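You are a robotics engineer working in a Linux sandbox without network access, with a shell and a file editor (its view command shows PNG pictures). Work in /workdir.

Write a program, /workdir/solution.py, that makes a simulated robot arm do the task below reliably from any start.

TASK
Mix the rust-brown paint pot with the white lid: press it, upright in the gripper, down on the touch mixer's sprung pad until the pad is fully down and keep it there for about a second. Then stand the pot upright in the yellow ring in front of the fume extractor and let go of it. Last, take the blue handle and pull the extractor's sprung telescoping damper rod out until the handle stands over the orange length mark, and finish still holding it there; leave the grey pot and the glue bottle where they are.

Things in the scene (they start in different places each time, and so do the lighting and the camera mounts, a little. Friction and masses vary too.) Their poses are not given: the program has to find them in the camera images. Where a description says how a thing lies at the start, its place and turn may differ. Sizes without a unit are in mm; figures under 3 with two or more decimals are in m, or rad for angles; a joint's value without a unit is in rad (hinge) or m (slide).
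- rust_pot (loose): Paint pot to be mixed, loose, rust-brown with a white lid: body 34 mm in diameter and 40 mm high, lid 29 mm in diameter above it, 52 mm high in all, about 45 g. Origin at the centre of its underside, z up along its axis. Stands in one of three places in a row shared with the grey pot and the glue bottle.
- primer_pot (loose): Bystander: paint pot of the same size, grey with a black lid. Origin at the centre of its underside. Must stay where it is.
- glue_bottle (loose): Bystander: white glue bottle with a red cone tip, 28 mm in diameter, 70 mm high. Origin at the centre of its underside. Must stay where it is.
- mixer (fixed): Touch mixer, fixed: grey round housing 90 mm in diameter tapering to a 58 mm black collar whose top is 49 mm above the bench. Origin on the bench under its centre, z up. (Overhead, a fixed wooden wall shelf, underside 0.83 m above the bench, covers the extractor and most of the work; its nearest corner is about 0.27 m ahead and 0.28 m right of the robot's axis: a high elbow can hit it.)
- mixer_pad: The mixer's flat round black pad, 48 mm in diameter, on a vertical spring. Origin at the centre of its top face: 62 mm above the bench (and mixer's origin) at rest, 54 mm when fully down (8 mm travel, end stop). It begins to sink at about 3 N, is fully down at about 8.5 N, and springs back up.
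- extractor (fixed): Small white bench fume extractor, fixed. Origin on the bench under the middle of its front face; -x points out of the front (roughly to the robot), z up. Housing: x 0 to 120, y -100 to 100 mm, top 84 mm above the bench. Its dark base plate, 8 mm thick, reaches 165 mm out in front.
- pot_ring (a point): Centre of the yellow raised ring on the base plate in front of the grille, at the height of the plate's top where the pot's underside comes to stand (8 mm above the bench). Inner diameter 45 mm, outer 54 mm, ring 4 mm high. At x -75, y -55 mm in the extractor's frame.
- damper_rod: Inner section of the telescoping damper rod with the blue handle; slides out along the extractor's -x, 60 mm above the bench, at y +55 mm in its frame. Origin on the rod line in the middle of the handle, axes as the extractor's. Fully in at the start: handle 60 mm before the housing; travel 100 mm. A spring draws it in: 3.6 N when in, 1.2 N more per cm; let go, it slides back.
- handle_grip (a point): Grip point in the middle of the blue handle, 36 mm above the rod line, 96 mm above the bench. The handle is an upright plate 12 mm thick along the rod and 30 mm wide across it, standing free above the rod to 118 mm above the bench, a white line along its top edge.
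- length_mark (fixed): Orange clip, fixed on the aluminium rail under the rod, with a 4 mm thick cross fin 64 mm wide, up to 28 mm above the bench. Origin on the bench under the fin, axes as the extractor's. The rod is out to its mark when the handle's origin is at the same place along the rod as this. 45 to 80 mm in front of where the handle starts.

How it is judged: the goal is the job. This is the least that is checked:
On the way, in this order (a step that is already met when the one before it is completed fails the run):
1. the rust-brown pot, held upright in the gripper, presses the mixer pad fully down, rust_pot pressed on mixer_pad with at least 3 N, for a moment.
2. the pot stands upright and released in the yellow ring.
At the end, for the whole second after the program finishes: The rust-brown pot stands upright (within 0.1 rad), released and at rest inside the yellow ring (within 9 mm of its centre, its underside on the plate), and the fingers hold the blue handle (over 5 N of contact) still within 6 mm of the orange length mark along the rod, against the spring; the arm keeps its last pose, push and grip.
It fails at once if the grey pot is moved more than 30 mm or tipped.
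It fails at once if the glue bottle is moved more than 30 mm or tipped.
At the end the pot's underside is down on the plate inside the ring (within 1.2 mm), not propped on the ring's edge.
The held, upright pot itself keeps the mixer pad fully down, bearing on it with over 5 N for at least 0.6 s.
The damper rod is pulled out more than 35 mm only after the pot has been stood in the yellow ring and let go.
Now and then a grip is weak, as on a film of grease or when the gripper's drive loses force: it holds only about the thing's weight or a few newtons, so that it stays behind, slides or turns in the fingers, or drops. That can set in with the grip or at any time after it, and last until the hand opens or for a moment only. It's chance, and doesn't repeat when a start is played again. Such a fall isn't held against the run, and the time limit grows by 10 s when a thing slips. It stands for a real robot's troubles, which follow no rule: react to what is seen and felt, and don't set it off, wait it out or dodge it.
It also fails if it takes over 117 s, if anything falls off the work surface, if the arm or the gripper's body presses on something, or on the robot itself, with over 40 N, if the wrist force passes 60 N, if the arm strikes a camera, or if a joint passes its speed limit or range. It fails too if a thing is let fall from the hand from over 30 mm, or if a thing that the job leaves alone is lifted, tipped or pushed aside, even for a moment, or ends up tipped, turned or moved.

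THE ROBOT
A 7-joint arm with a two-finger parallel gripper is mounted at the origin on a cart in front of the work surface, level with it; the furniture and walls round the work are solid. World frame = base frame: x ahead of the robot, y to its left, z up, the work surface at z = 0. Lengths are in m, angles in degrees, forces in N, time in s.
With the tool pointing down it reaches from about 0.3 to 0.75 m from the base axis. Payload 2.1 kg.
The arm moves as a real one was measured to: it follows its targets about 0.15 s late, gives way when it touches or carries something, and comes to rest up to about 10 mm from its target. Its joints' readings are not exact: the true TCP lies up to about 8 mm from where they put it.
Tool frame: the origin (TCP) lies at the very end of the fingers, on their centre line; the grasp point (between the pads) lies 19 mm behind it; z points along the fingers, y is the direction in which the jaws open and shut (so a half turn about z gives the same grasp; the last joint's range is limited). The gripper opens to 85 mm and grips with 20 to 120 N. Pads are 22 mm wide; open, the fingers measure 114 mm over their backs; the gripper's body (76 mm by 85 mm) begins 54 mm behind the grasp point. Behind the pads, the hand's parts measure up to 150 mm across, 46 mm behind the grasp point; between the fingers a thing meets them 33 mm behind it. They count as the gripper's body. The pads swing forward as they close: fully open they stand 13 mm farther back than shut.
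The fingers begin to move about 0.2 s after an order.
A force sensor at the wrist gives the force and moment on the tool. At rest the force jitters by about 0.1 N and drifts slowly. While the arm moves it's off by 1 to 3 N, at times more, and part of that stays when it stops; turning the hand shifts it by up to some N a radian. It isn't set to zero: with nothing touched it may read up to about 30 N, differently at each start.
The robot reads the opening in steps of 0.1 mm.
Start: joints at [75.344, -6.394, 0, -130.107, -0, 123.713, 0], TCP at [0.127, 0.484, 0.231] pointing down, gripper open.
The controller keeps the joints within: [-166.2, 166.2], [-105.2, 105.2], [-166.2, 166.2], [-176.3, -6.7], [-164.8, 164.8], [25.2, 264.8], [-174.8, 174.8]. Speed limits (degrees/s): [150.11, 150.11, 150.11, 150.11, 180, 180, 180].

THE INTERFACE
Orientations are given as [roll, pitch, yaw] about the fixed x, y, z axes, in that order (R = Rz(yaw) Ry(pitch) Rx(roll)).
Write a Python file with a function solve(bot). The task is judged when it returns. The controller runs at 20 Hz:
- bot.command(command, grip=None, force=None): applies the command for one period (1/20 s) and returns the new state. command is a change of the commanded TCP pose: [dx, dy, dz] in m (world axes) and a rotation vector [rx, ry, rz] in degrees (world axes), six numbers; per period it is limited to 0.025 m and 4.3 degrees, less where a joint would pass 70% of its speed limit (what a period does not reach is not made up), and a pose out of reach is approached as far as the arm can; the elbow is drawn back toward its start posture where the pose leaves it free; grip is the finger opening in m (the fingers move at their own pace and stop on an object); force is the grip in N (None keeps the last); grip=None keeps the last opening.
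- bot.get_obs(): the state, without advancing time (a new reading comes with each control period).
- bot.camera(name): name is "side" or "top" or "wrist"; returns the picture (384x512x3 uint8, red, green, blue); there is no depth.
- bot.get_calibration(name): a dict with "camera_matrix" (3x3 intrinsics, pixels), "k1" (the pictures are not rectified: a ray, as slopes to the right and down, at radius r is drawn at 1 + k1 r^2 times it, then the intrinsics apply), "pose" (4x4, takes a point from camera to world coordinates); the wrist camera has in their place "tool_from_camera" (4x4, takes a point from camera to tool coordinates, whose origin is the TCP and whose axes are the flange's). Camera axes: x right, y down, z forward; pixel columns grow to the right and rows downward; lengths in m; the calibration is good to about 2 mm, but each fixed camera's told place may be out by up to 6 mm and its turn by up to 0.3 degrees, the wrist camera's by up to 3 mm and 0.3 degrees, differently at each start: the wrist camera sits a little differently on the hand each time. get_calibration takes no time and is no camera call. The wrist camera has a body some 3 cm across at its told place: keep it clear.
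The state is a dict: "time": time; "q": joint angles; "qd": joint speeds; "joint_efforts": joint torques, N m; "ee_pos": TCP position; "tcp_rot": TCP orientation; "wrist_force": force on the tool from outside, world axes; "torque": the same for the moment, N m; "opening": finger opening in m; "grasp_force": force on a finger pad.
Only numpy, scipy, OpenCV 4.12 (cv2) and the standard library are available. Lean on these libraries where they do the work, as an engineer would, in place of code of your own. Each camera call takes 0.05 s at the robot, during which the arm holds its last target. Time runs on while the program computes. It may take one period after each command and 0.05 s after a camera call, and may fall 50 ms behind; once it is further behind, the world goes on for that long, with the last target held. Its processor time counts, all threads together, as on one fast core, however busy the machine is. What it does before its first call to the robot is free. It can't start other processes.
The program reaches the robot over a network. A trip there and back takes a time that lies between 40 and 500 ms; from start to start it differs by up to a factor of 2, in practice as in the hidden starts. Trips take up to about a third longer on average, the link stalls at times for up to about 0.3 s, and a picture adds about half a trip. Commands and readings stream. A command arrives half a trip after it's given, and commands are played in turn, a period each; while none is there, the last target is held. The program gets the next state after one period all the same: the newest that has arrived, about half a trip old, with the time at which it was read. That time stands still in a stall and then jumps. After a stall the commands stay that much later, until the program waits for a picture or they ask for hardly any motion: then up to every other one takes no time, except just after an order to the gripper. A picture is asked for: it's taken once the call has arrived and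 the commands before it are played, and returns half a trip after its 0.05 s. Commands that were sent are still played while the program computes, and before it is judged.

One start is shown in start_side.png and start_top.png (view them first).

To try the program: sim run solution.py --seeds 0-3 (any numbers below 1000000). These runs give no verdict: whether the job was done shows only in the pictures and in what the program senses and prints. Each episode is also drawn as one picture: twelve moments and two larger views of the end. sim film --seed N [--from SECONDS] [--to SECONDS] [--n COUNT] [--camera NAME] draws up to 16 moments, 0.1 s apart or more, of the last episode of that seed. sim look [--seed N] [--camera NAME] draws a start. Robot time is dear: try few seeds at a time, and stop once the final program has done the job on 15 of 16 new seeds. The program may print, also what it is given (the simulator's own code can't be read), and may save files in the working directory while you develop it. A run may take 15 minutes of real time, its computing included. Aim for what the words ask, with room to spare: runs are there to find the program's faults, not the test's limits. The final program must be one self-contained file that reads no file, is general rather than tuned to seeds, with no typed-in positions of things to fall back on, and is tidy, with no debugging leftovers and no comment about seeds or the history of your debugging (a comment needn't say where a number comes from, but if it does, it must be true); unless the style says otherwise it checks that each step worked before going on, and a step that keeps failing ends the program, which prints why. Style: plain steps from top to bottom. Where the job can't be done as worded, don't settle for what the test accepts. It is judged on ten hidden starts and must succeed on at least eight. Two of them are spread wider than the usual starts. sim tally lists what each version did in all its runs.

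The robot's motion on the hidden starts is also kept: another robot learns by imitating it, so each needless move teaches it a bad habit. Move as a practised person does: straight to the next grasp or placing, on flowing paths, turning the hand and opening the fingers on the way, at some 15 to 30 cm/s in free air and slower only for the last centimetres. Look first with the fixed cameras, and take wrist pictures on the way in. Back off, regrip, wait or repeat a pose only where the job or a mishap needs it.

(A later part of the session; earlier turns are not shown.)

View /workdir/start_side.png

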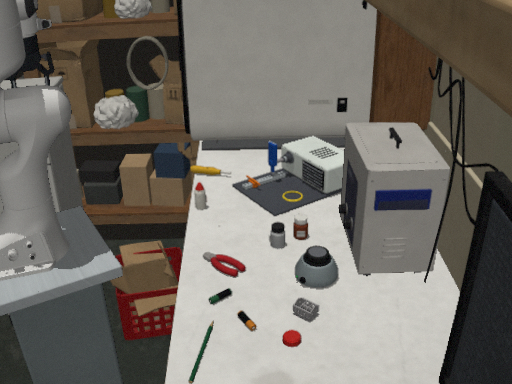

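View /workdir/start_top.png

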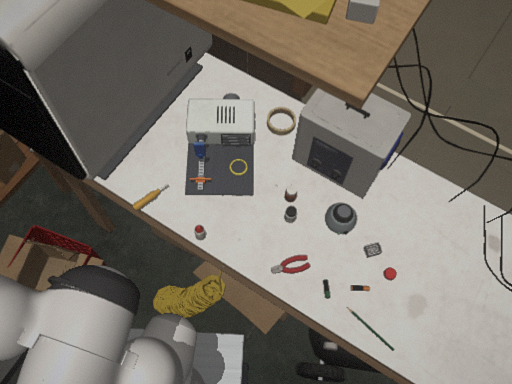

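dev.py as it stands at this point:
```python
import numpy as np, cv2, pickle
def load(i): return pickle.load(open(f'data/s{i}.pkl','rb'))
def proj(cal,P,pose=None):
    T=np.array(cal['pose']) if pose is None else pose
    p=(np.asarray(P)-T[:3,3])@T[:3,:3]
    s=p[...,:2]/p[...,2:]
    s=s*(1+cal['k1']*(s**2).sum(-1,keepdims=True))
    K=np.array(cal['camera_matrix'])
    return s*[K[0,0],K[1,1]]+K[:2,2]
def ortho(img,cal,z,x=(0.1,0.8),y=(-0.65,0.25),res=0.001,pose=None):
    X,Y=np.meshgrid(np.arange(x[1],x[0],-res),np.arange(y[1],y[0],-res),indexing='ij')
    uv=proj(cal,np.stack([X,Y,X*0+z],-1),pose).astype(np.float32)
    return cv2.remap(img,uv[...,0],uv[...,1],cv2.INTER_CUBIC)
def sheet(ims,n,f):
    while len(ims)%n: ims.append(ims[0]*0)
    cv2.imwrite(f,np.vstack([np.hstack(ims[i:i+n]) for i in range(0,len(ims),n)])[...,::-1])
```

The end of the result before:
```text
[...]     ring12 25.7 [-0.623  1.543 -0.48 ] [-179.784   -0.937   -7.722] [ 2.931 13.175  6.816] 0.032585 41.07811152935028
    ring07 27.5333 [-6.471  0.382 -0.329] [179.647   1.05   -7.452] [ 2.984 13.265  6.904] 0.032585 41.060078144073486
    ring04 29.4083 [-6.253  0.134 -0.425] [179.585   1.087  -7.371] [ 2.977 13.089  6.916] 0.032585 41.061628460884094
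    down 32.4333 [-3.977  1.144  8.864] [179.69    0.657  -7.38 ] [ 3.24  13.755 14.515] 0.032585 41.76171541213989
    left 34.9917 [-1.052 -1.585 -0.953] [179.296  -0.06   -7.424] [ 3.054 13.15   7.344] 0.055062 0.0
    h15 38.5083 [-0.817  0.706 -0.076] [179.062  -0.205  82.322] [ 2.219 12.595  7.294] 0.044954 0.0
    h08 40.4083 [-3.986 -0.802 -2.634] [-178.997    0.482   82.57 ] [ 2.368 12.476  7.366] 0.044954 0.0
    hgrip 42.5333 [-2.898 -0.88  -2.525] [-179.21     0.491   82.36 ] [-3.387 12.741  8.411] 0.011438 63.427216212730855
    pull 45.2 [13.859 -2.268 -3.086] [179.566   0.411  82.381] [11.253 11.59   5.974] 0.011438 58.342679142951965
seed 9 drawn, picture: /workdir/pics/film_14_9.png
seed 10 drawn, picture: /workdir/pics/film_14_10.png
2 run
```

```bash
cd /workdir; cat > t3.py <<'E'
from dev import *
import glob
np.set_printoptions(precision=2,suppress=True,linewidth=200)
for k,f in enumerate(['635761','485657']):
    d=pickle.load(open(f'data/x_{f}.pkl','rb'))
    ims=[]
    for n,im,o,_ in d['pics']:
        im=im.copy(); cv2.putText(im,n,(5,20),0,.7,(255,0,255),2); ims.append(im)
    sheet(ims,4,f'w{k}.png')
d=pickle.load(open(f'data/x_635761.pkl','rb'))
for i,(c,o) in enumerate(d['log']):
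    if i%3==0: print(i,round(o['time'],2),c[:3]*1000,(o['ee_pos']-c[:3])*1000,o['wrist_force'],round(o['opening']*1000,1),round(o['grasp_force'],1))
E
python3 t3.py
```

View /workdir/w0.png

View /workdir/pics/film_14_9.png

```text
0 1.23 [126.65 483.   231.21] [-0.24  0.39  0.04] [-3.82 -2.5  -5.54] 85.4 0.0
3 1.38 [130.57 477.   230.12] [-4.14  6.37  1.12] [-3.84 -2.58 -5.53] 85.4 0.0
6 1.49 [138.75 464.44 227.84] [-12.34  18.94   3.4 ] [-3.86 -2.62 -5.37] 85.4 0.0
9 1.68 [150.71 446.09 224.52] [-24.15  37.07   6.54] [-4.19 -2.53 -5.12] 84.9 0.0
12 1.8 [165.96 422.71 220.28] [-37.05  57.94   8.84] [-4.31 -2.74 -5.11] 69.8 0.0
15 1.96 [184.   395.04 215.27] [-47.03  76.99   9.03] [-3.77 -2.34 -5.65] 60.0 0.0
18 2.09 [204.34 363.84 209.62] [-56.99  94.09  11.34] [-3.96 -1.57 -5.86] 60.0 0.0
21 2.22 [226.48 329.88 203.46] [-67.54 109.39  14.96] [-3.64 -1.43 -5.41] 60.0 0.0
24 2.41 [249.94 293.9  196.94] [-69.84 109.9   16.57] [-2.86 -1.71 -4.78] 60.0 0.0
27 2.56 [274.22 256.66 190.2 ] [-76.15 118.57  18.47] [-4.11 -2.63 -4.88] 60.0 0.0
30 2.66 [298.83 218.91 183.36] [-87.43 135.4   21.32] [-3.34 -2.49 -4.56] 60.0 0.0
33 2.77 [323.28 181.42 176.57] [-93.98 145.64  23.06] [-4.09 -1.76 -4.38] 60.0 0.0
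36 3.02 [347.07 144.93 169.96] [-78.14 119.76  19.13] [-4.38 -2.7  -5.2 ] 60.0 0.0
39 3.18 [369.7  110.21 163.67] [-75.87 114.46  18.85] [-3.89 -3.18 -5.99] 60.0 0.0
42 3.33 [390.7   78.01 157.83] [-74.71 111.07  19.07] [-4.07 -3.22 -4.58] 60.0 0.0
45 3.44 [409.56  49.08 152.59] [-76.74 111.39  21.47] [-5.48 -2.97 -6.15] 60.0 0.0
48 3.62 [425.79  24.18 148.08] [-68.71  93.86  20.78] [-5.01 -3.08 -5.32] 60.0 0.0
51 3.76 [438.9    4.07 144.44] [-65.09  86.01  19.17] [-4.63 -4.38 -6.93] 60.0 0.0
54 3.92 [448.4 -10.5 141.8] [-54.71  70.61  16.67] [-4.8  -4.08 -5.41] 60.0 0.0
57 4.06 [453.79 -18.77 140.3 ] [-44.29  54.48  13.81] [-4.46 -3.76 -5.72] 60.0 0.0
60 4.22 [454.87 -20.41 140.  ] [-29.8   31.92   9.67] [-4.07 -3.4  -5.21] 60.0 0.0
63 4.37 [454.87 -20.41 140.  ] [-18.21  14.73   5.92] [-4.56 -2.92 -5.55] 60.0 0.0
66 4.52 [454.87 -20.41 140.  ] [-10.24   3.16   2.91] [-4.6  -3.26 -5.37] 60.0 0.0
69 4.67 [454.87 -20.41 140.  ] [-6.42 -1.89  1.16] [-4.66 -3.63 -5.73] 60.0 0.0
72 5.4 [454.87 -20.41 138.6 ] [-5.37 -0.65  3.1 ] [-4.73 -3.24 -5.56] 60.0 0.0
75 5.53 [454.87 -20.41 122.4 ] [-5.4  -0.73 19.21] [-4.84 -3.28 -5.54] 60.0 0.0
78 5.69 [454.87 -20.41 100.8 ] [-5.42 -0.76 40.8 ] [-4.86 -3.26 -5.61] 60.0 0.0
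81 5.81 [454.87 -20.41  90.  ] [-5.55 -0.73 51.29] [-4.86 -3.22 -5.1 ] 60.0 0.0
84 5.97 [454.87 -20.41  90.  ] [-5.64 -0.61 45.19] [-4.29 -3.05 -4.38] 60.0 0.0
87 6.16 [454.87 -20.41  90.  ] [-7.36 -0.23 20.62] [-4.38 -3.53 -6.07] 60.0 0.0
90 6.3 [454.87 -20.41  90.  ] [-7.2  -0.6   1.81] [-4.66 -3.15 -6.49] 60.0 0.0
93 6.43 [454.87 -20.41  90.  ] [-6.23 -0.75 -3.45] [-4.72 -3.13 -6.2 ] 60.0 0.0
96 7.17 [455.21 -20.28  81.5 ] [-3.96 -1.34  6.63] [-4.87 -3.21 -5.52] 60.0 0.0
99 7.33 [456.01 -19.96  61.66] [-4.79 -1.6  26.44] [-4.82 -3.26 -5.5 ] 60.0 0.0
102 7.42 [456.93 -19.6   38.99] [-5.67 -1.96 49.14] [-4.78 -3.36 -5.57] 60.0 0.0
105 7.6 [457.62 -19.33  21.99] [-6.73 -1.72 64.31] [-4.99 -3.09 -4.55] 60.0 0.0
108 7.77 [457.78 -19.26  18.  ] [-8.78 -0.84 51.05] [-4.98 -2.77 -4.68] 60.0 0.0
111 7.91 [457.78 -19.26  18.  ] [-9.57 -0.55 28.68] [-4.88 -3.34 -6.08] 60.0 0.0
114 8.07 [457.78 -19.26  18.  ] [-9.7  -0.37  8.22] [-4.23 -3.14 -5.99] 60.0 0.0
117 8.22 [457.78 -19.26  18.  ] [-7.6  -0.55 -0.26] [-4.35 -3.27 -6.27] 60.0 0.0
120 8.91 [457.78 -19.26  18.  ] [-4.67  0.    0.09] [-4.72 -3.24 -5.43] 60.0 0.0
123 9.01 [457.78 -19.26  18.  ] [-4.69 -0.    0.06] [-4.89 -3.23 -5.69] 60.0 0.0
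126 9.22 [457.78 -19.26  18.  ] [-4.7   0.1   0.05] [-4.93 -3.24 -5.51] 60.0 0.0
129 9.32 [457.78 -19.26  18.  ] [-4.69  0.08  0.06] [-4.86 -3.17 -5.5 ] 60.0 0.0
132 9.47 [457.78 -19.26  18.  ] [-4.71  0.24  0.01] [-4.82 -3.32 -5.76] 54.1 0.0
135 9.68 [457.78 -19.26  18.  ] [-3.95  0.31  0.47] [-4.74 -3.32 -5.8 ] 32.7 39.7
138 9.78 [457.78 -19.26  18.  ] [-4.    0.5   0.41] [-5.09 -3.43 -6.  ] 32.7 39.7
141 9.93 [457.78 -19.26  18.  ] [-4.06  0.83  0.33] [-4.9  -3.26 -5.99] 32.7 39.7
144 10.03 [457.78 -19.26  18.  ] [-4.09  0.93  0.27] [-4.8  -3.26 -6.15] 32.7 39.7
147 10.82 [457.78 -19.26  27.57] [-3.85  1.01 -9.28] [-5.31 -3.66 -3.38] 32.7 39.9
150 10.97 [457.78 -19.26  64.  ] [ -3.86   1.04 -45.73] [-5.35 -3.74 -3.43] 32.7 39.9
153 11.07 [457.78 -19.26 100.43] [ -3.86   1.03 -82.16] [-5.43 -3.68 -3.42] 32.7 39.9
156 11.28 [457.78 -19.26 110.  ] [ -1.94   1.36 -90.46] [-4.64 -3.04 -6.26] 32.7 39.8
159 11.45 [457.78 -19.26 110.  ] [  6.84   1.88 -74.67] [-4.73 -3.94 -7.83] 32.7 39.7
162 11.54 [457.78 -19.26 110.  ] [ 11.71   2.67 -51.93] [-4.01 -4.07 -6.89] 32.7 39.7
165 11.71 [457.78 -19.26 110.  ] [12.23  3.09 -5.69] [-5.13 -3.37 -4.59] 32.7 39.7
168 12.46 [457.85 -20.02 110.  ] [-0.38  3.8  -0.32] [-4.69 -3.26 -6.  ] 32.7 39.7
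171 12.61 [458.77 -30.81 110.  ] [-1.3  14.63 -0.32] [-4.65 -3.3  -6.04] 32.7 39.7
174 12.73 [460.63 -52.68 110.  ] [-3.13 36.51 -0.29] [-4.67 -3.42 -6.01] 32.7 39.7
177 12.89 [463.25 -83.49 110.  ] [-5.78 67.22 -0.31] [-4.7  -3.19 -5.9 ] 32.7 39.7
180 13.03 [ 466.46 -121.1   110.  ] [ -9.12 101.35  -0.32] [-4.72 -2.12 -6.19] 32.7 39.7
183 13.18 [ 470.06 -163.35  110.  ] [-12.96 129.92   0.06] [-5.94 -3.09 -5.95] 32.7 39.7
186 13.33 [ 473.87 -208.11  110.  ] [-14.94 145.75   1.76] [-5.25 -3.82 -5.61] 32.7 39.7
189 13.51 [ 477.72 -253.22  110.  ] [-15.29 148.31   2.76] [-5.01 -2.49 -6.53] 32.7 39.7
192 13.62 [ 481.41 -296.55  110.  ] [-16.16 158.92   2.96] [-4.29 -2.16 -6.06] 32.7 39.7
195 13.76 [ 484.76 -335.94  110.  ] [-16.73 157.86   3.18] [-4.53 -2.53 -6.23] 32.7 39.7
198 13.96 [ 487.6  -369.25  110.  ] [-16.41 129.35   3.99] [-4.69 -3.26 -6.05] 32.7 39.7
201 14.04 [ 489.74 -394.34  110.  ] [-16.95 129.71   4.29] [-5.45 -2.52 -5.26] 32.7 39.7
204 14.24 [ 490.99 -409.06  110.  ] [-14.21  89.08   4.11] [-6.03 -3.52 -6.1 ] 32.7 39.7
207 14.38 [ 491.25 -412.06  110.  ] [-11.7   59.93   3.51] [-4.56 -3.34 -6.42] 32.7 39.7
210 14.5 [ 491.25 -412.06  110.  ] [-9.46 34.41  2.76] [-5.02 -3.83 -6.96] 32.7 39.7
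213 14.7 [ 491.25 -412.06  110.  ] [-6.83  5.74  1.39] [-5.01 -4.18 -5.83] 32.7 39.7
216 14.84 [ 491.25 -412.06  110.  ] [-4.69 -2.08  0.08] [-5.47 -3.8  -5.8 ] 32.7 39.7
219 15.62 [ 491.25 -412.06  109.5 ] [ 0.55  1.22 -0.83] [-5.36 -3.16 -6.01] 32.7 39.7
222 15.76 [ 491.25 -412.06  103.66] [0.66 1.23 5.05] [-5.37 -3.32 -5.95] 32.7 39.7
225 15.89 [ 491.25 -412.06   95.89] [ 0.7   1.29 12.78] [-5.26 -3.12 -5.96] 32.7 39.7
228 16.07 [ 491.25 -412.06   92.  ] [ 0.9   1.65 16.46] [-5.41 -3.14 -5.61] 32.7 39.7
231 16.21 [ 491.25 -412.06   90.5 ] [ 0.43  2.81 14.87] [-5.45 -3.4  -5.91] 32.7 39.7
234 16.34 [ 491.25 -412.06   89.  ] [-1.04  4.14 10.77] [-5.11 -3.08 -5.8 ] 32.7 39.7
237 16.51 [ 491.25 -412.06   87.5 ] [-2.93  5.91  5.44] [-5.44 -3.05 -6.27] 32.7 39.7
240 16.59 [ 491.25 -412.06   86.  ] [-3.41  6.35  5.3 ] [-5.21 -3.19 -6.42] 32.7 39.7
243 16.8 [ 491.25 -412.06   84.5 ] [-3.65  6.52  6.15] [-5.35 -3.2  -5.87] 32.7 39.7
246 16.93 [ 491.25 -412.06   83.  ] [-3.85  6.71  6.99] [-5.31 -3.24 -6.08] 32.7 39.7
249 17.09 [ 491.25 -412.06   81.5 ] [-4.38  7.17  6.71] [-5.25 -3.31 -6.08] 32.7 39.7
252 17.23 [ 491.25 -412.06   80.  ] [-4.53  7.25  6.76] [-5.44 -3.23 -5.95] 32.7 39.7
255 17.41 [ 491.25 -412.06   78.5 ] [-4.51  7.14  6.5 ] [-5.2  -3.33 -5.83] 32.7 39.7
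258 17.55 [ 491.25 -412.06   77.  ] [-4.46  7.1   6.69] [-5.21 -3.27 -5.7 ] 32.7 39.7
261 17.66 [ 491.25 -412.06   75.5 ] [-4.44  7.04  7.18] [-5.32 -3.18 -5.7 ] 32.7 39.7
264 17.85 [ 491.25 -412.06   74.  ] [-4.34  7.06  8.11] [-5.74 -2.53 -3.35] 32.7 39.8
267 18.01 [ 491.25 -412.06   72.5 ] [-4.42  7.05  9.35] [-5.76 -2.7  -3.16] 32.7 39.8
270 18.16 [ 491.25 -412.06   71.  ] [-4.42  7.01  9.97] [-6.13 -2.46 -2.73] 32.7 39.9
273 18.3 [ 491.25 -412.06   69.5 ] [-4.35  7.05 10.62] [-5.93 -2.28 -2.01] 32.7 40.0
276 18.43 [ 491.25 -412.06   68.  ] [-4.39  7.   11.41] [-6.15 -2.47 -1.57] 32.7 40.0
279 18.6 [ 491.25 -412.06   66.5 ] [-4.39  7.03 11.93] [-5.97 -2.1  -0.96] 32.7 40.1
282 18.66 [ 491.25 -412.06   65.  ] [-4.37  7.   13.09] [-6.2  -2.16 -0.81] 32.7 40.2
285 18.84 [ 491.25 -412.06   63.5 ] [-4.38  7.   13.52] [-6.26 -1.78  0.11] 32.7 40.2
288 19.0 [ 491.25 -412.06   62.  ] [-4.36  7.01 14.11] [-6.41 -1.84  0.62] 32.7 40.3
291 19.17 [ 491.25 -412.06   60.5 ] [-4.36  7.03 14.65] [-6.7  -2.04  1.24] 32.7 40.4
294 19.32 [ 491.25 -412.06   59.  ] [-4.34  7.02 15.29] [-6.43 -1.71  1.91] 32.7 40.4
297 19.4 [ 491.25 -412.06   57.5 ] [-4.32  7.   16.41] [-7.08 -1.24  4.11] 32.7 40.7
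300 19.65 [ 491.25 -412.06   56.  ] [-4.33  7.04 17.85] [-7.11 -1.12  5.07] 32.7 40.8
303 19.8 [ 491.25 -412.06   54.5 ] [-4.35  7.04 19.31] [-7.27 -0.92  6.27] 32.7 40.9
306 19.94 [ 491.25 -412.06   53.  ] [-4.39  7.04 20.75] [-7.49 -0.71  7.53] 32.7 41.0
309 20.07 [ 491.25 -412.06   52.  ] [-4.39  7.06 21.68] [-7.64 -0.56  8.54] 32.7 41.1
312 20.25 [ 491.25 -412.06   52.  ] [-4.39  7.06 21.64] [-7.95 -0.38  9.97] 32.7 41.2
315 20.41 [ 491.25 -412.06   52.  ] [-4.39  7.09 21.57] [-8.08  0.01 11.47] 32.7 41.4
318 20.56 [ 491.25 -412.06   52.  ] [-4.43  7.07 21.51] [-8.43  0.1  12.6 ] 32.7 41.5
321 20.68 [ 491.25 -412.06   52.  ] [-4.42  7.1  21.48] [-8.43  0.24 12.99] 32.7 41.5
324 20.85 [ 491.25 -412.06   52.  ] [-4.41  7.08 21.49] [-8.52  0.33 13.38] 32.7 41.6
327 20.97 [ 491.25 -412.06   52.  ] [-4.39  7.08 21.52] [-8.57  0.37 13.6 ] 32.7 41.6
330 21.77 [ 491.25 -412.06   59.07] [-4.43  7.09 14.35] [-8.86  0.57 14.79] 32.7 41.7
333 21.88 [ 491.25 -412.06   86.  ] [ -4.42   7.05 -12.54] [-8.81  0.59 14.75] 32.7 41.7
336 22.07 [ 491.25 -412.06  112.93] [ -4.43   7.1  -39.5 ] [-8.8   0.58 14.62] 32.7 41.7
339 22.22 [ 491.71 -411.25  120.  ] [ -4.61   6.02 -46.21] [-9.98  1.41  9.57] 32.7 41.4
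342 22.33 [ 498.21 -399.96  120.  ] [-10.06  -6.02 -44.36] [-9.21  0.   -0.79] 32.7 40.4
345 22.5 [ 511.11 -377.54  120.  ] [-14.74 -35.47 -23.89] [-5.07 -2.55 -6.43] 32.7 39.7
348 22.68 [ 528.82 -346.77  120.  ] [-30.91 -66.75  -0.73] [-5.73 -3.47 -5.21] 32.7 39.7
351 22.79 [ 549.74 -310.44  120.  ] [-49.89 -97.99   0.73] [-6.4  -4.23 -5.19] 32.7 39.7
354 22.98 [ 572.25 -271.32  120.  ] [ -59.54 -112.48   -4.02] [-5.27 -2.49 -7.58] 32.7 39.7
357 23.12 [ 594.77 -232.2   120.  ] [ -63.6  -122.33   -5.43] [-6.34 -5.45 -6.05] 32.7 39.7
360 23.27 [ 615.68 -195.86  120.  ] [ -61.75 -118.94   -5.28] [-4.82 -3.77 -5.86] 32.7 39.7
363 23.4 [ 633.39 -165.09  120.  ] [ -61.63 -116.05   -4.59] [-4.85 -3.96 -6.19] 32.7 39.7
366 23.58 [ 646.3  -142.67  120.  ] [-51.5  -87.71  -3.32] [-5.1  -2.47 -5.19] 32.7 39.7
369 23.73 [ 652.79 -131.39  120.  ] [-40.4  -60.99   0.47] [-5.12 -2.63 -6.07] 32.7 39.7
372 23.87 [ 653.26 -130.58  120.  ] [-25.81 -33.45   2.74] [-4.07 -3.17 -6.42] 32.7 39.7
375 24.02 [ 653.26 -130.58  120.  ] [-11.53  -8.66   1.62] [-4.4  -2.58 -6.21] 32.7 39.7
378 24.17 [ 653.26 -130.58  120.  ] [-3.21  3.51  0.16] [-4.53 -2.6  -6.18] 32.7 39.7
381 24.32 [ 653.26 -130.58  120.  ] [-0.27  5.4  -0.33] [-4.42 -2.95 -6.03] 32.7 39.7
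384 24.91 [ 653.26 -130.58  114.8 ] [-0.66  1.    4.64] [-4.72 -3.11 -6.02] 32.7 39.7
387 25.18 [ 653.26 -130.58   95.  ] [-0.63  0.56 24.49] [-4.74 -3.21 -6.  ] 32.7 39.7
390 25.32 [ 653.26 -130.58   75.2 ] [-0.62  0.62 44.26] [-4.77 -3.16 -5.91] 32.7 39.7
393 25.36 [ 653.26 -130.58   70.  ] [-0.67  0.52 49.42] [-4.81 -3.2  -5.82] 32.7 39.7
396 25.62 [ 653.26 -130.58   70.  ] [-5.61  0.9  34.49] [-4.71 -3.72 -4.07] 32.7 39.7
399 25.77 [ 653.26 -130.58   70.  ] [-8.31  1.65  9.24] [-5.03 -3.71 -6.61] 32.7 39.7
402 25.9 [ 653.26 -130.58   70.  ] [-7.91  1.45 -3.84] [-4.61 -3.   -7.45] 32.7 39.7
405 26.76 [ 653.26 -130.58   69.16] [-3.84 -0.44 -1.28] [-4.78 -3.18 -6.03] 32.7 39.7
408 26.93 [ 653.26 -130.58   59.44] [-3.8  -0.44  8.45] [-4.81 -3.19 -6.03] 32.7 39.7
411 27.07 [ 653.26 -130.58   46.48] [-3.82 -0.48 21.42] [-4.7  -3.32 -5.97] 32.7 39.7
414 27.23 [ 653.26 -130.58   40.  ] [-3.89 -0.55 27.82] [-4.81 -3.13 -5.81] 32.7 39.7
417 27.37 [ 653.26 -130.58   40.  ] [-5.45 -0.29 23.68] [-4.52 -3.74 -5.  ] 32.7 39.7
420 27.51 [ 653.26 -130.58   40.  ] [-6.86  0.2  11.24] [-5.04 -3.21 -5.47] 32.7 39.7
423 27.66 [ 653.26 -130.58   40.  ] [-6.94  0.28 -0.76] [-4.6  -3.35 -6.93] 32.7 39.7
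426 27.77 [ 653.26 -130.58   40.  ] [-6.34  0.07 -2.19] [-4.73 -3.17 -6.04] 32.7 39.7
429 28.59 [ 653.26 -130.58   38.5 ] [-5.3   0.06 -0.02] [-4.73 -3.3  -6.01] 32.7 39.7
432 28.75 [ 653.26 -130.58   37.  ] [-5.31 -0.01  1.51] [-4.76 -3.32 -6.02] 32.7 39.7
435 28.91 [ 653.26 -130.58   35.5 ] [-5.31 -0.01  2.97] [-4.75 -3.36 -5.95] 32.7 39.7
438 29.04 [ 653.26 -130.58   34.  ] [-5.34 -0.02  4.47] [-4.79 -3.29 -6.04] 32.7 39.7
441 29.17 [ 653.26 -130.58   32.5 ] [-5.35 -0.03  5.92] [-4.71 -3.37 -5.97] 32.7 39.7
444 29.29 [ 653.26 -130.58   31.  ] [-5.41  0.01  7.3 ] [-4.82 -3.42 -6.04] 32.7 39.7
447 29.43 [ 653.26 -130.58   29.5 ] [-5.75  0.08  7.84] [-4.72 -3.42 -5.98] 32.7 39.7
450 29.58 [ 653.26 -130.58   28.  ] [-5.9   0.13  7.55] [-4.61 -3.75 -5.77] 32.7 39.7
453 29.82 [ 653.26 -130.58   26.5 ] [-5.94  0.14  6.92] [-4.74 -3.41 -5.8 ] 32.7 39.7
456 29.93 [ 653.26 -130.58   25.  ] [-5.93  0.12  7.67] [-4.76 -3.25 -5.79] 32.7 39.7
459 30.06 [ 653.26 -130.58   23.5 ] [-5.99  0.14  7.95] [-4.66 -3.03 -5.86] 32.7 39.7
462 30.17 [ 653.26 -130.58   22.  ] [-6.03  0.18  8.29] [-4.41 -3.24 -5.86] 32.7 39.7
465 30.41 [ 653.26 -130.58   20.5 ] [-5.93  0.21  7.97] [-5.1  -3.22 -4.17] 32.7 40.0
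468 30.52 [ 653.26 -130.58   19.  ] [-5.95  0.22  9.41] [-5.07 -3.05 -3.81] 32.7 40.0
471 30.71 [ 653.26 -130.58   17.5 ] [-5.97  0.22 10.82] [-5.35 -3.   -1.94] 32.7 40.0
474 30.87 [ 653.26 -130.58   17.5 ] [-5.99  0.23 10.78] [-5.75 -2.94 -0.59] 32.7 40.1
477 30.93 [ 653.26 -130.58   17.5 ] [-6.01  0.24 10.75] [-5.85 -2.89 -0.14] 32.7 40.2
480 31.07 [ 653.26 -130.58   17.5 ] [-5.97  0.23 10.77] [-6.13 -2.72  1.37] 32.7 40.4
483 31.2 [ 653.26 -130.58   17.5 ] [-5.81  0.19 10.7 ] [-6.   -2.81  1.98] 32.7 40.5
486 31.98 [ 653.26 -130.58   17.5 ] [-5.44  0.15 10.62] [-6.31 -2.75  2.93] 32.7 40.6
489 32.13 [ 653.26 -130.58   17.5 ] [-5.41  0.18 10.62] [-6.15 -2.75  2.9 ] 32.7 40.6
492 32.23 [ 653.26 -130.58   17.5 ] [-5.4   0.17 10.66] [-6.22 -2.74  2.89] 32.7 40.6
495 32.42 [ 653.26 -130.58   17.5 ] [-5.82  0.29  8.98] [-4.75 -3.53 -4.7 ] 41.1 0.0
498 32.55 [ 653.26 -130.58   17.5 ] [-6.69  0.42  2.27] [-4.93 -3.07 -5.72] 54.9 0.0
501 32.73 [ 653.26 -130.58   35.41] [ -6.26   0.25 -17.6 ] [-4.59 -3.43 -5.42] 55.1 0.0
504 32.86 [ 653.26 -130.58   76.12] [ -6.02   0.36 -58.23] [-4.6  -3.32 -5.31] 55.1 0.0
507 33.01 [ 653.26 -130.58  120.09] [  -5.97    0.37 -102.18] [-4.74 -3.27 -5.39] 55.1 0.0
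510 33.15 [ 653.26 -130.58  147.77] [  -3.     -0.25 -127.06] [-5.21 -3.96 -7.14] 55.1 0.0
513 33.31 [ 653.26 -130.58  150.  ] [   8.52   -3.02 -103.02] [-4.4  -3.09 -6.28] 55.1 0.0
516 33.47 [ 653.26 -130.58  150.  ] [ 12.35  -4.29 -49.09] [-4.99 -3.83 -5.77] 55.1 0.0
519 33.62 [ 653.26 -130.58  150.  ] [ 7.93 -3.29 -4.4 ] [-4.8  -2.18 -3.68] 55.1 0.0
522 33.73 [ 653.26 -130.58  150.  ] [ 4.61 -2.4   7.31] [-4.76 -3.29 -2.97] 55.1 0.0
525 34.46 [ 653.28 -129.94  150.  ] [-0.24 -2.36 -0.7 ] [-4.77 -3.32 -5.69] 55.1 0.0
528 34.6 [ 653.38 -126.77  150.  ] [-0.33 -5.52 -0.69] [-4.61 -3.37 -5.5 ] 55.1 0.0
531 34.77 [ 653.55 -121.3   150.  ] [ -0.5  -10.95  -0.71] [-4.63 -3.25 -5.42] 55.1 0.0
534 34.9 [ 653.77 -113.93  150.  ] [ -0.69 -18.14  -0.7 ] [-4.75 -3.73 -5.86] 54.4 0.0
537 35.02 [ 654.05 -105.04  150.  ] [ -0.68 -25.65  -0.7 ] [-4.68 -3.62 -5.72] 45.1 0.0
540 35.17 [654.36 -95.03 150.  ] [ -0.31 -32.22  -0.7 ] [-4.96 -3.3  -5.24] 45.0 0.0
543 35.35 [654.69 -84.3  150.  ] [  0.7  -35.81  -0.66] [-4.53 -3.38 -5.31] 45.0 0.0
546 35.47 [655.03 -73.25 150.  ] [  1.45 -39.34  -0.87] [-5.53 -3.1  -5.54] 45.0 0.0
549 35.58 [655.37 -62.25 150.  ] [  1.91 -41.67  -1.39] [-5.39 -3.54 -5.52] 45.0 0.0
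552 35.81 [655.69 -51.72 150.  ] [  2.94 -34.63  -2.29] [-4.33 -3.   -5.42] 45.0 0.0
555 35.92 [655.99 -42.04 150.  ] [  3.04 -37.5   -2.6 ] [-5.01 -2.79 -5.42] 45.0 0.0
558 36.09 [656.25 -33.62 150.  ] [  3.4  -34.28  -2.94] [-3.36 -3.03 -5.81] 45.0 0.0
561 36.21 [656.46 -26.83 150.  ] [  3.56 -31.9   -3.19] [-4.33 -3.15 -5.91] 45.0 0.0
564 36.42 [656.6  -22.09 150.  ] [  3.87 -21.92  -3.33] [-3.35 -3.02 -5.67] 45.0 0.0
567 36.45 [656.67 -19.77 150.  ] [  3.84 -22.2   -3.34] [-4.26 -3.61 -5.74] 45.0 0.0
570 36.7 [656.68 -19.61 150.  ] [ 3.98 -8.6  -3.29] [-3.57 -2.32 -6.44] 45.0 0.0
573 36.85 [656.68 -19.61 150.  ] [ 4.01 -2.94 -3.28] [-3.7  -2.17 -5.57] 45.0 0.0
576 36.97 [656.68 -19.61 150.  ] [ 4.03 -0.87 -3.31] [-3.69 -2.46 -5.29] 45.0 0.0
579 37.1 [656.68 -19.61 150.  ] [ 4.06  1.56 -3.34] [-4.03 -2.24 -5.46] 45.0 0.0
582 37.89 [656.68 -19.61 145.54] [3.77 1.4  0.04] [-3.8  -2.17 -5.53] 45.0 0.0
585 38.08 [656.68 -19.61 126.9 ] [ 3.8   1.16 18.88] [-3.7  -2.33 -5.54] 45.0 0.0
588 38.27 [656.68 -19.61 103.1 ] [ 3.81  1.03 42.67] [-3.76 -2.27 -5.63] 45.0 0.0
591 38.38 [656.68 -19.61  84.46] [ 3.39  0.88 60.84] [-3.22 -2.02 -4.57] 45.0 0.0
594 38.58 [656.68 -19.61  80.  ] [-3.95  0.23 55.36] [-3.82 -2.78 -4.68] 45.0 0.0
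597 38.73 [656.68 -19.61  80.  ] [-7.45  0.47 32.32] [-4.16 -2.7  -5.53] 45.0 0.0
600 38.88 [656.68 -19.61  80.  ] [-7.27  0.65 10.39] [-4.15 -2.25 -6.48] 45.0 0.0
603 39.02 [656.68 -19.61  80.  ] [-5.87  0.39 -1.29] [-3.68 -2.42 -5.69] 45.0 0.0
606 39.78 [656.68 -19.61  80.  ] [-4.4 -0.8 -2.2] [-3.82 -2.34 -5.56] 45.0 0.0
609 39.92 [656.68 -19.61  80.  ] [-4.36 -0.85 -2.18] [-3.9  -2.35 -5.53] 45.0 0.0
612 40.08 [656.68 -19.61  80.  ] [-4.36 -0.89 -2.19] [-3.83 -2.23 -5.62] 45.0 0.0
615 40.21 [656.68 -19.61  80.  ] [-4.36 -0.85 -2.2 ] [-3.99 -2.21 -5.5 ] 45.0 0.0
618 40.38 [656.68 -19.61  80.  ] [-4.37 -0.81 -2.27] [-3.91 -2.2  -5.57] 25.5 0.0
621 40.49 [656.68 -19.61  80.  ] [-2.92 -0.68 -1.89] [ -8.48  -3.38 -13.55] 11.4 62.6
624 40.68 [656.68 -19.61  80.  ] [-3.09 -0.65 -2.12] [-9.86 -2.24 -3.63] 11.4 62.6
627 40.81 [656.68 -19.61  80.  ] [-3.09 -0.64 -2.11] [-9.71 -2.29 -3.76] 11.4 62.6
630 40.96 [656.68 -19.61  80.  ] [-3.11 -0.63 -2.12] [-9.51 -2.35 -3.86] 11.4 62.7
633 41.68 [655.01 -19.79  80.  ] [-1.45 -0.46 -2.1 ] [-9.31 -2.27 -4.01] 11.4 62.6
636 41.77 [647.36 -20.59  80.  ] [ 6.23  0.33 -2.06] [-9.24 -2.26 -4.06] 11.4 62.6
639 41.98 [635.68 -21.82  80.  ] [17.88  1.57 -2.13] [-9.27 -2.32 -4.01] 11.4 62.6
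642 42.07 [622.38 -23.22  80.  ] [31.17  2.98 -2.12] [-9.19 -2.38 -4.21] 11.4 62.6
645 42.27 [609.9  -24.53  80.  ] [43.55  4.29 -2.18] [-6.76 -1.8  -4.24] 11.4 61.5
648 42.42 [600.63 -25.5   80.  ] [52.53  5.21 -2.29] [ 0.5  -1.01 -4.22] 11.4 58.5
651 42.54 [597.01 -25.88  80.  ] [51.05  5.15 -2.38] [ 1.27 -0.63 -4.62] 11.4 58.7
654 42.7 [597.01 -25.88  80.  ] [39.46  4.01 -2.5 ] [ 2.42 -0.92 -5.13] 11.4 58.5
657 42.85 [597.01 -25.88  80.  ] [27.85  2.92 -2.62] [ 4.44 -0.27 -5.8 ] 11.4 58.6
660 43.03 [597.01 -25.88  80.  ] [17.25  1.94 -2.67] [ 4.59 -0.74 -6.86] 11.4 58.6
663 43.17 [597.01 -25.88  80.  ] [13.94  1.57 -2.68] [ 4.8  -0.86 -7.04] 11.4 58.7
666 43.33 [597.01 -25.88  80.  ] [13.62  1.56 -2.7 ] [ 4.95 -0.73 -6.89] 11.4 58.7
669 43.44 [597.01 -25.88  80.  ] [13.61  1.57 -2.7 ] [ 5.01 -0.74 -6.8 ] 11.4 58.7
```

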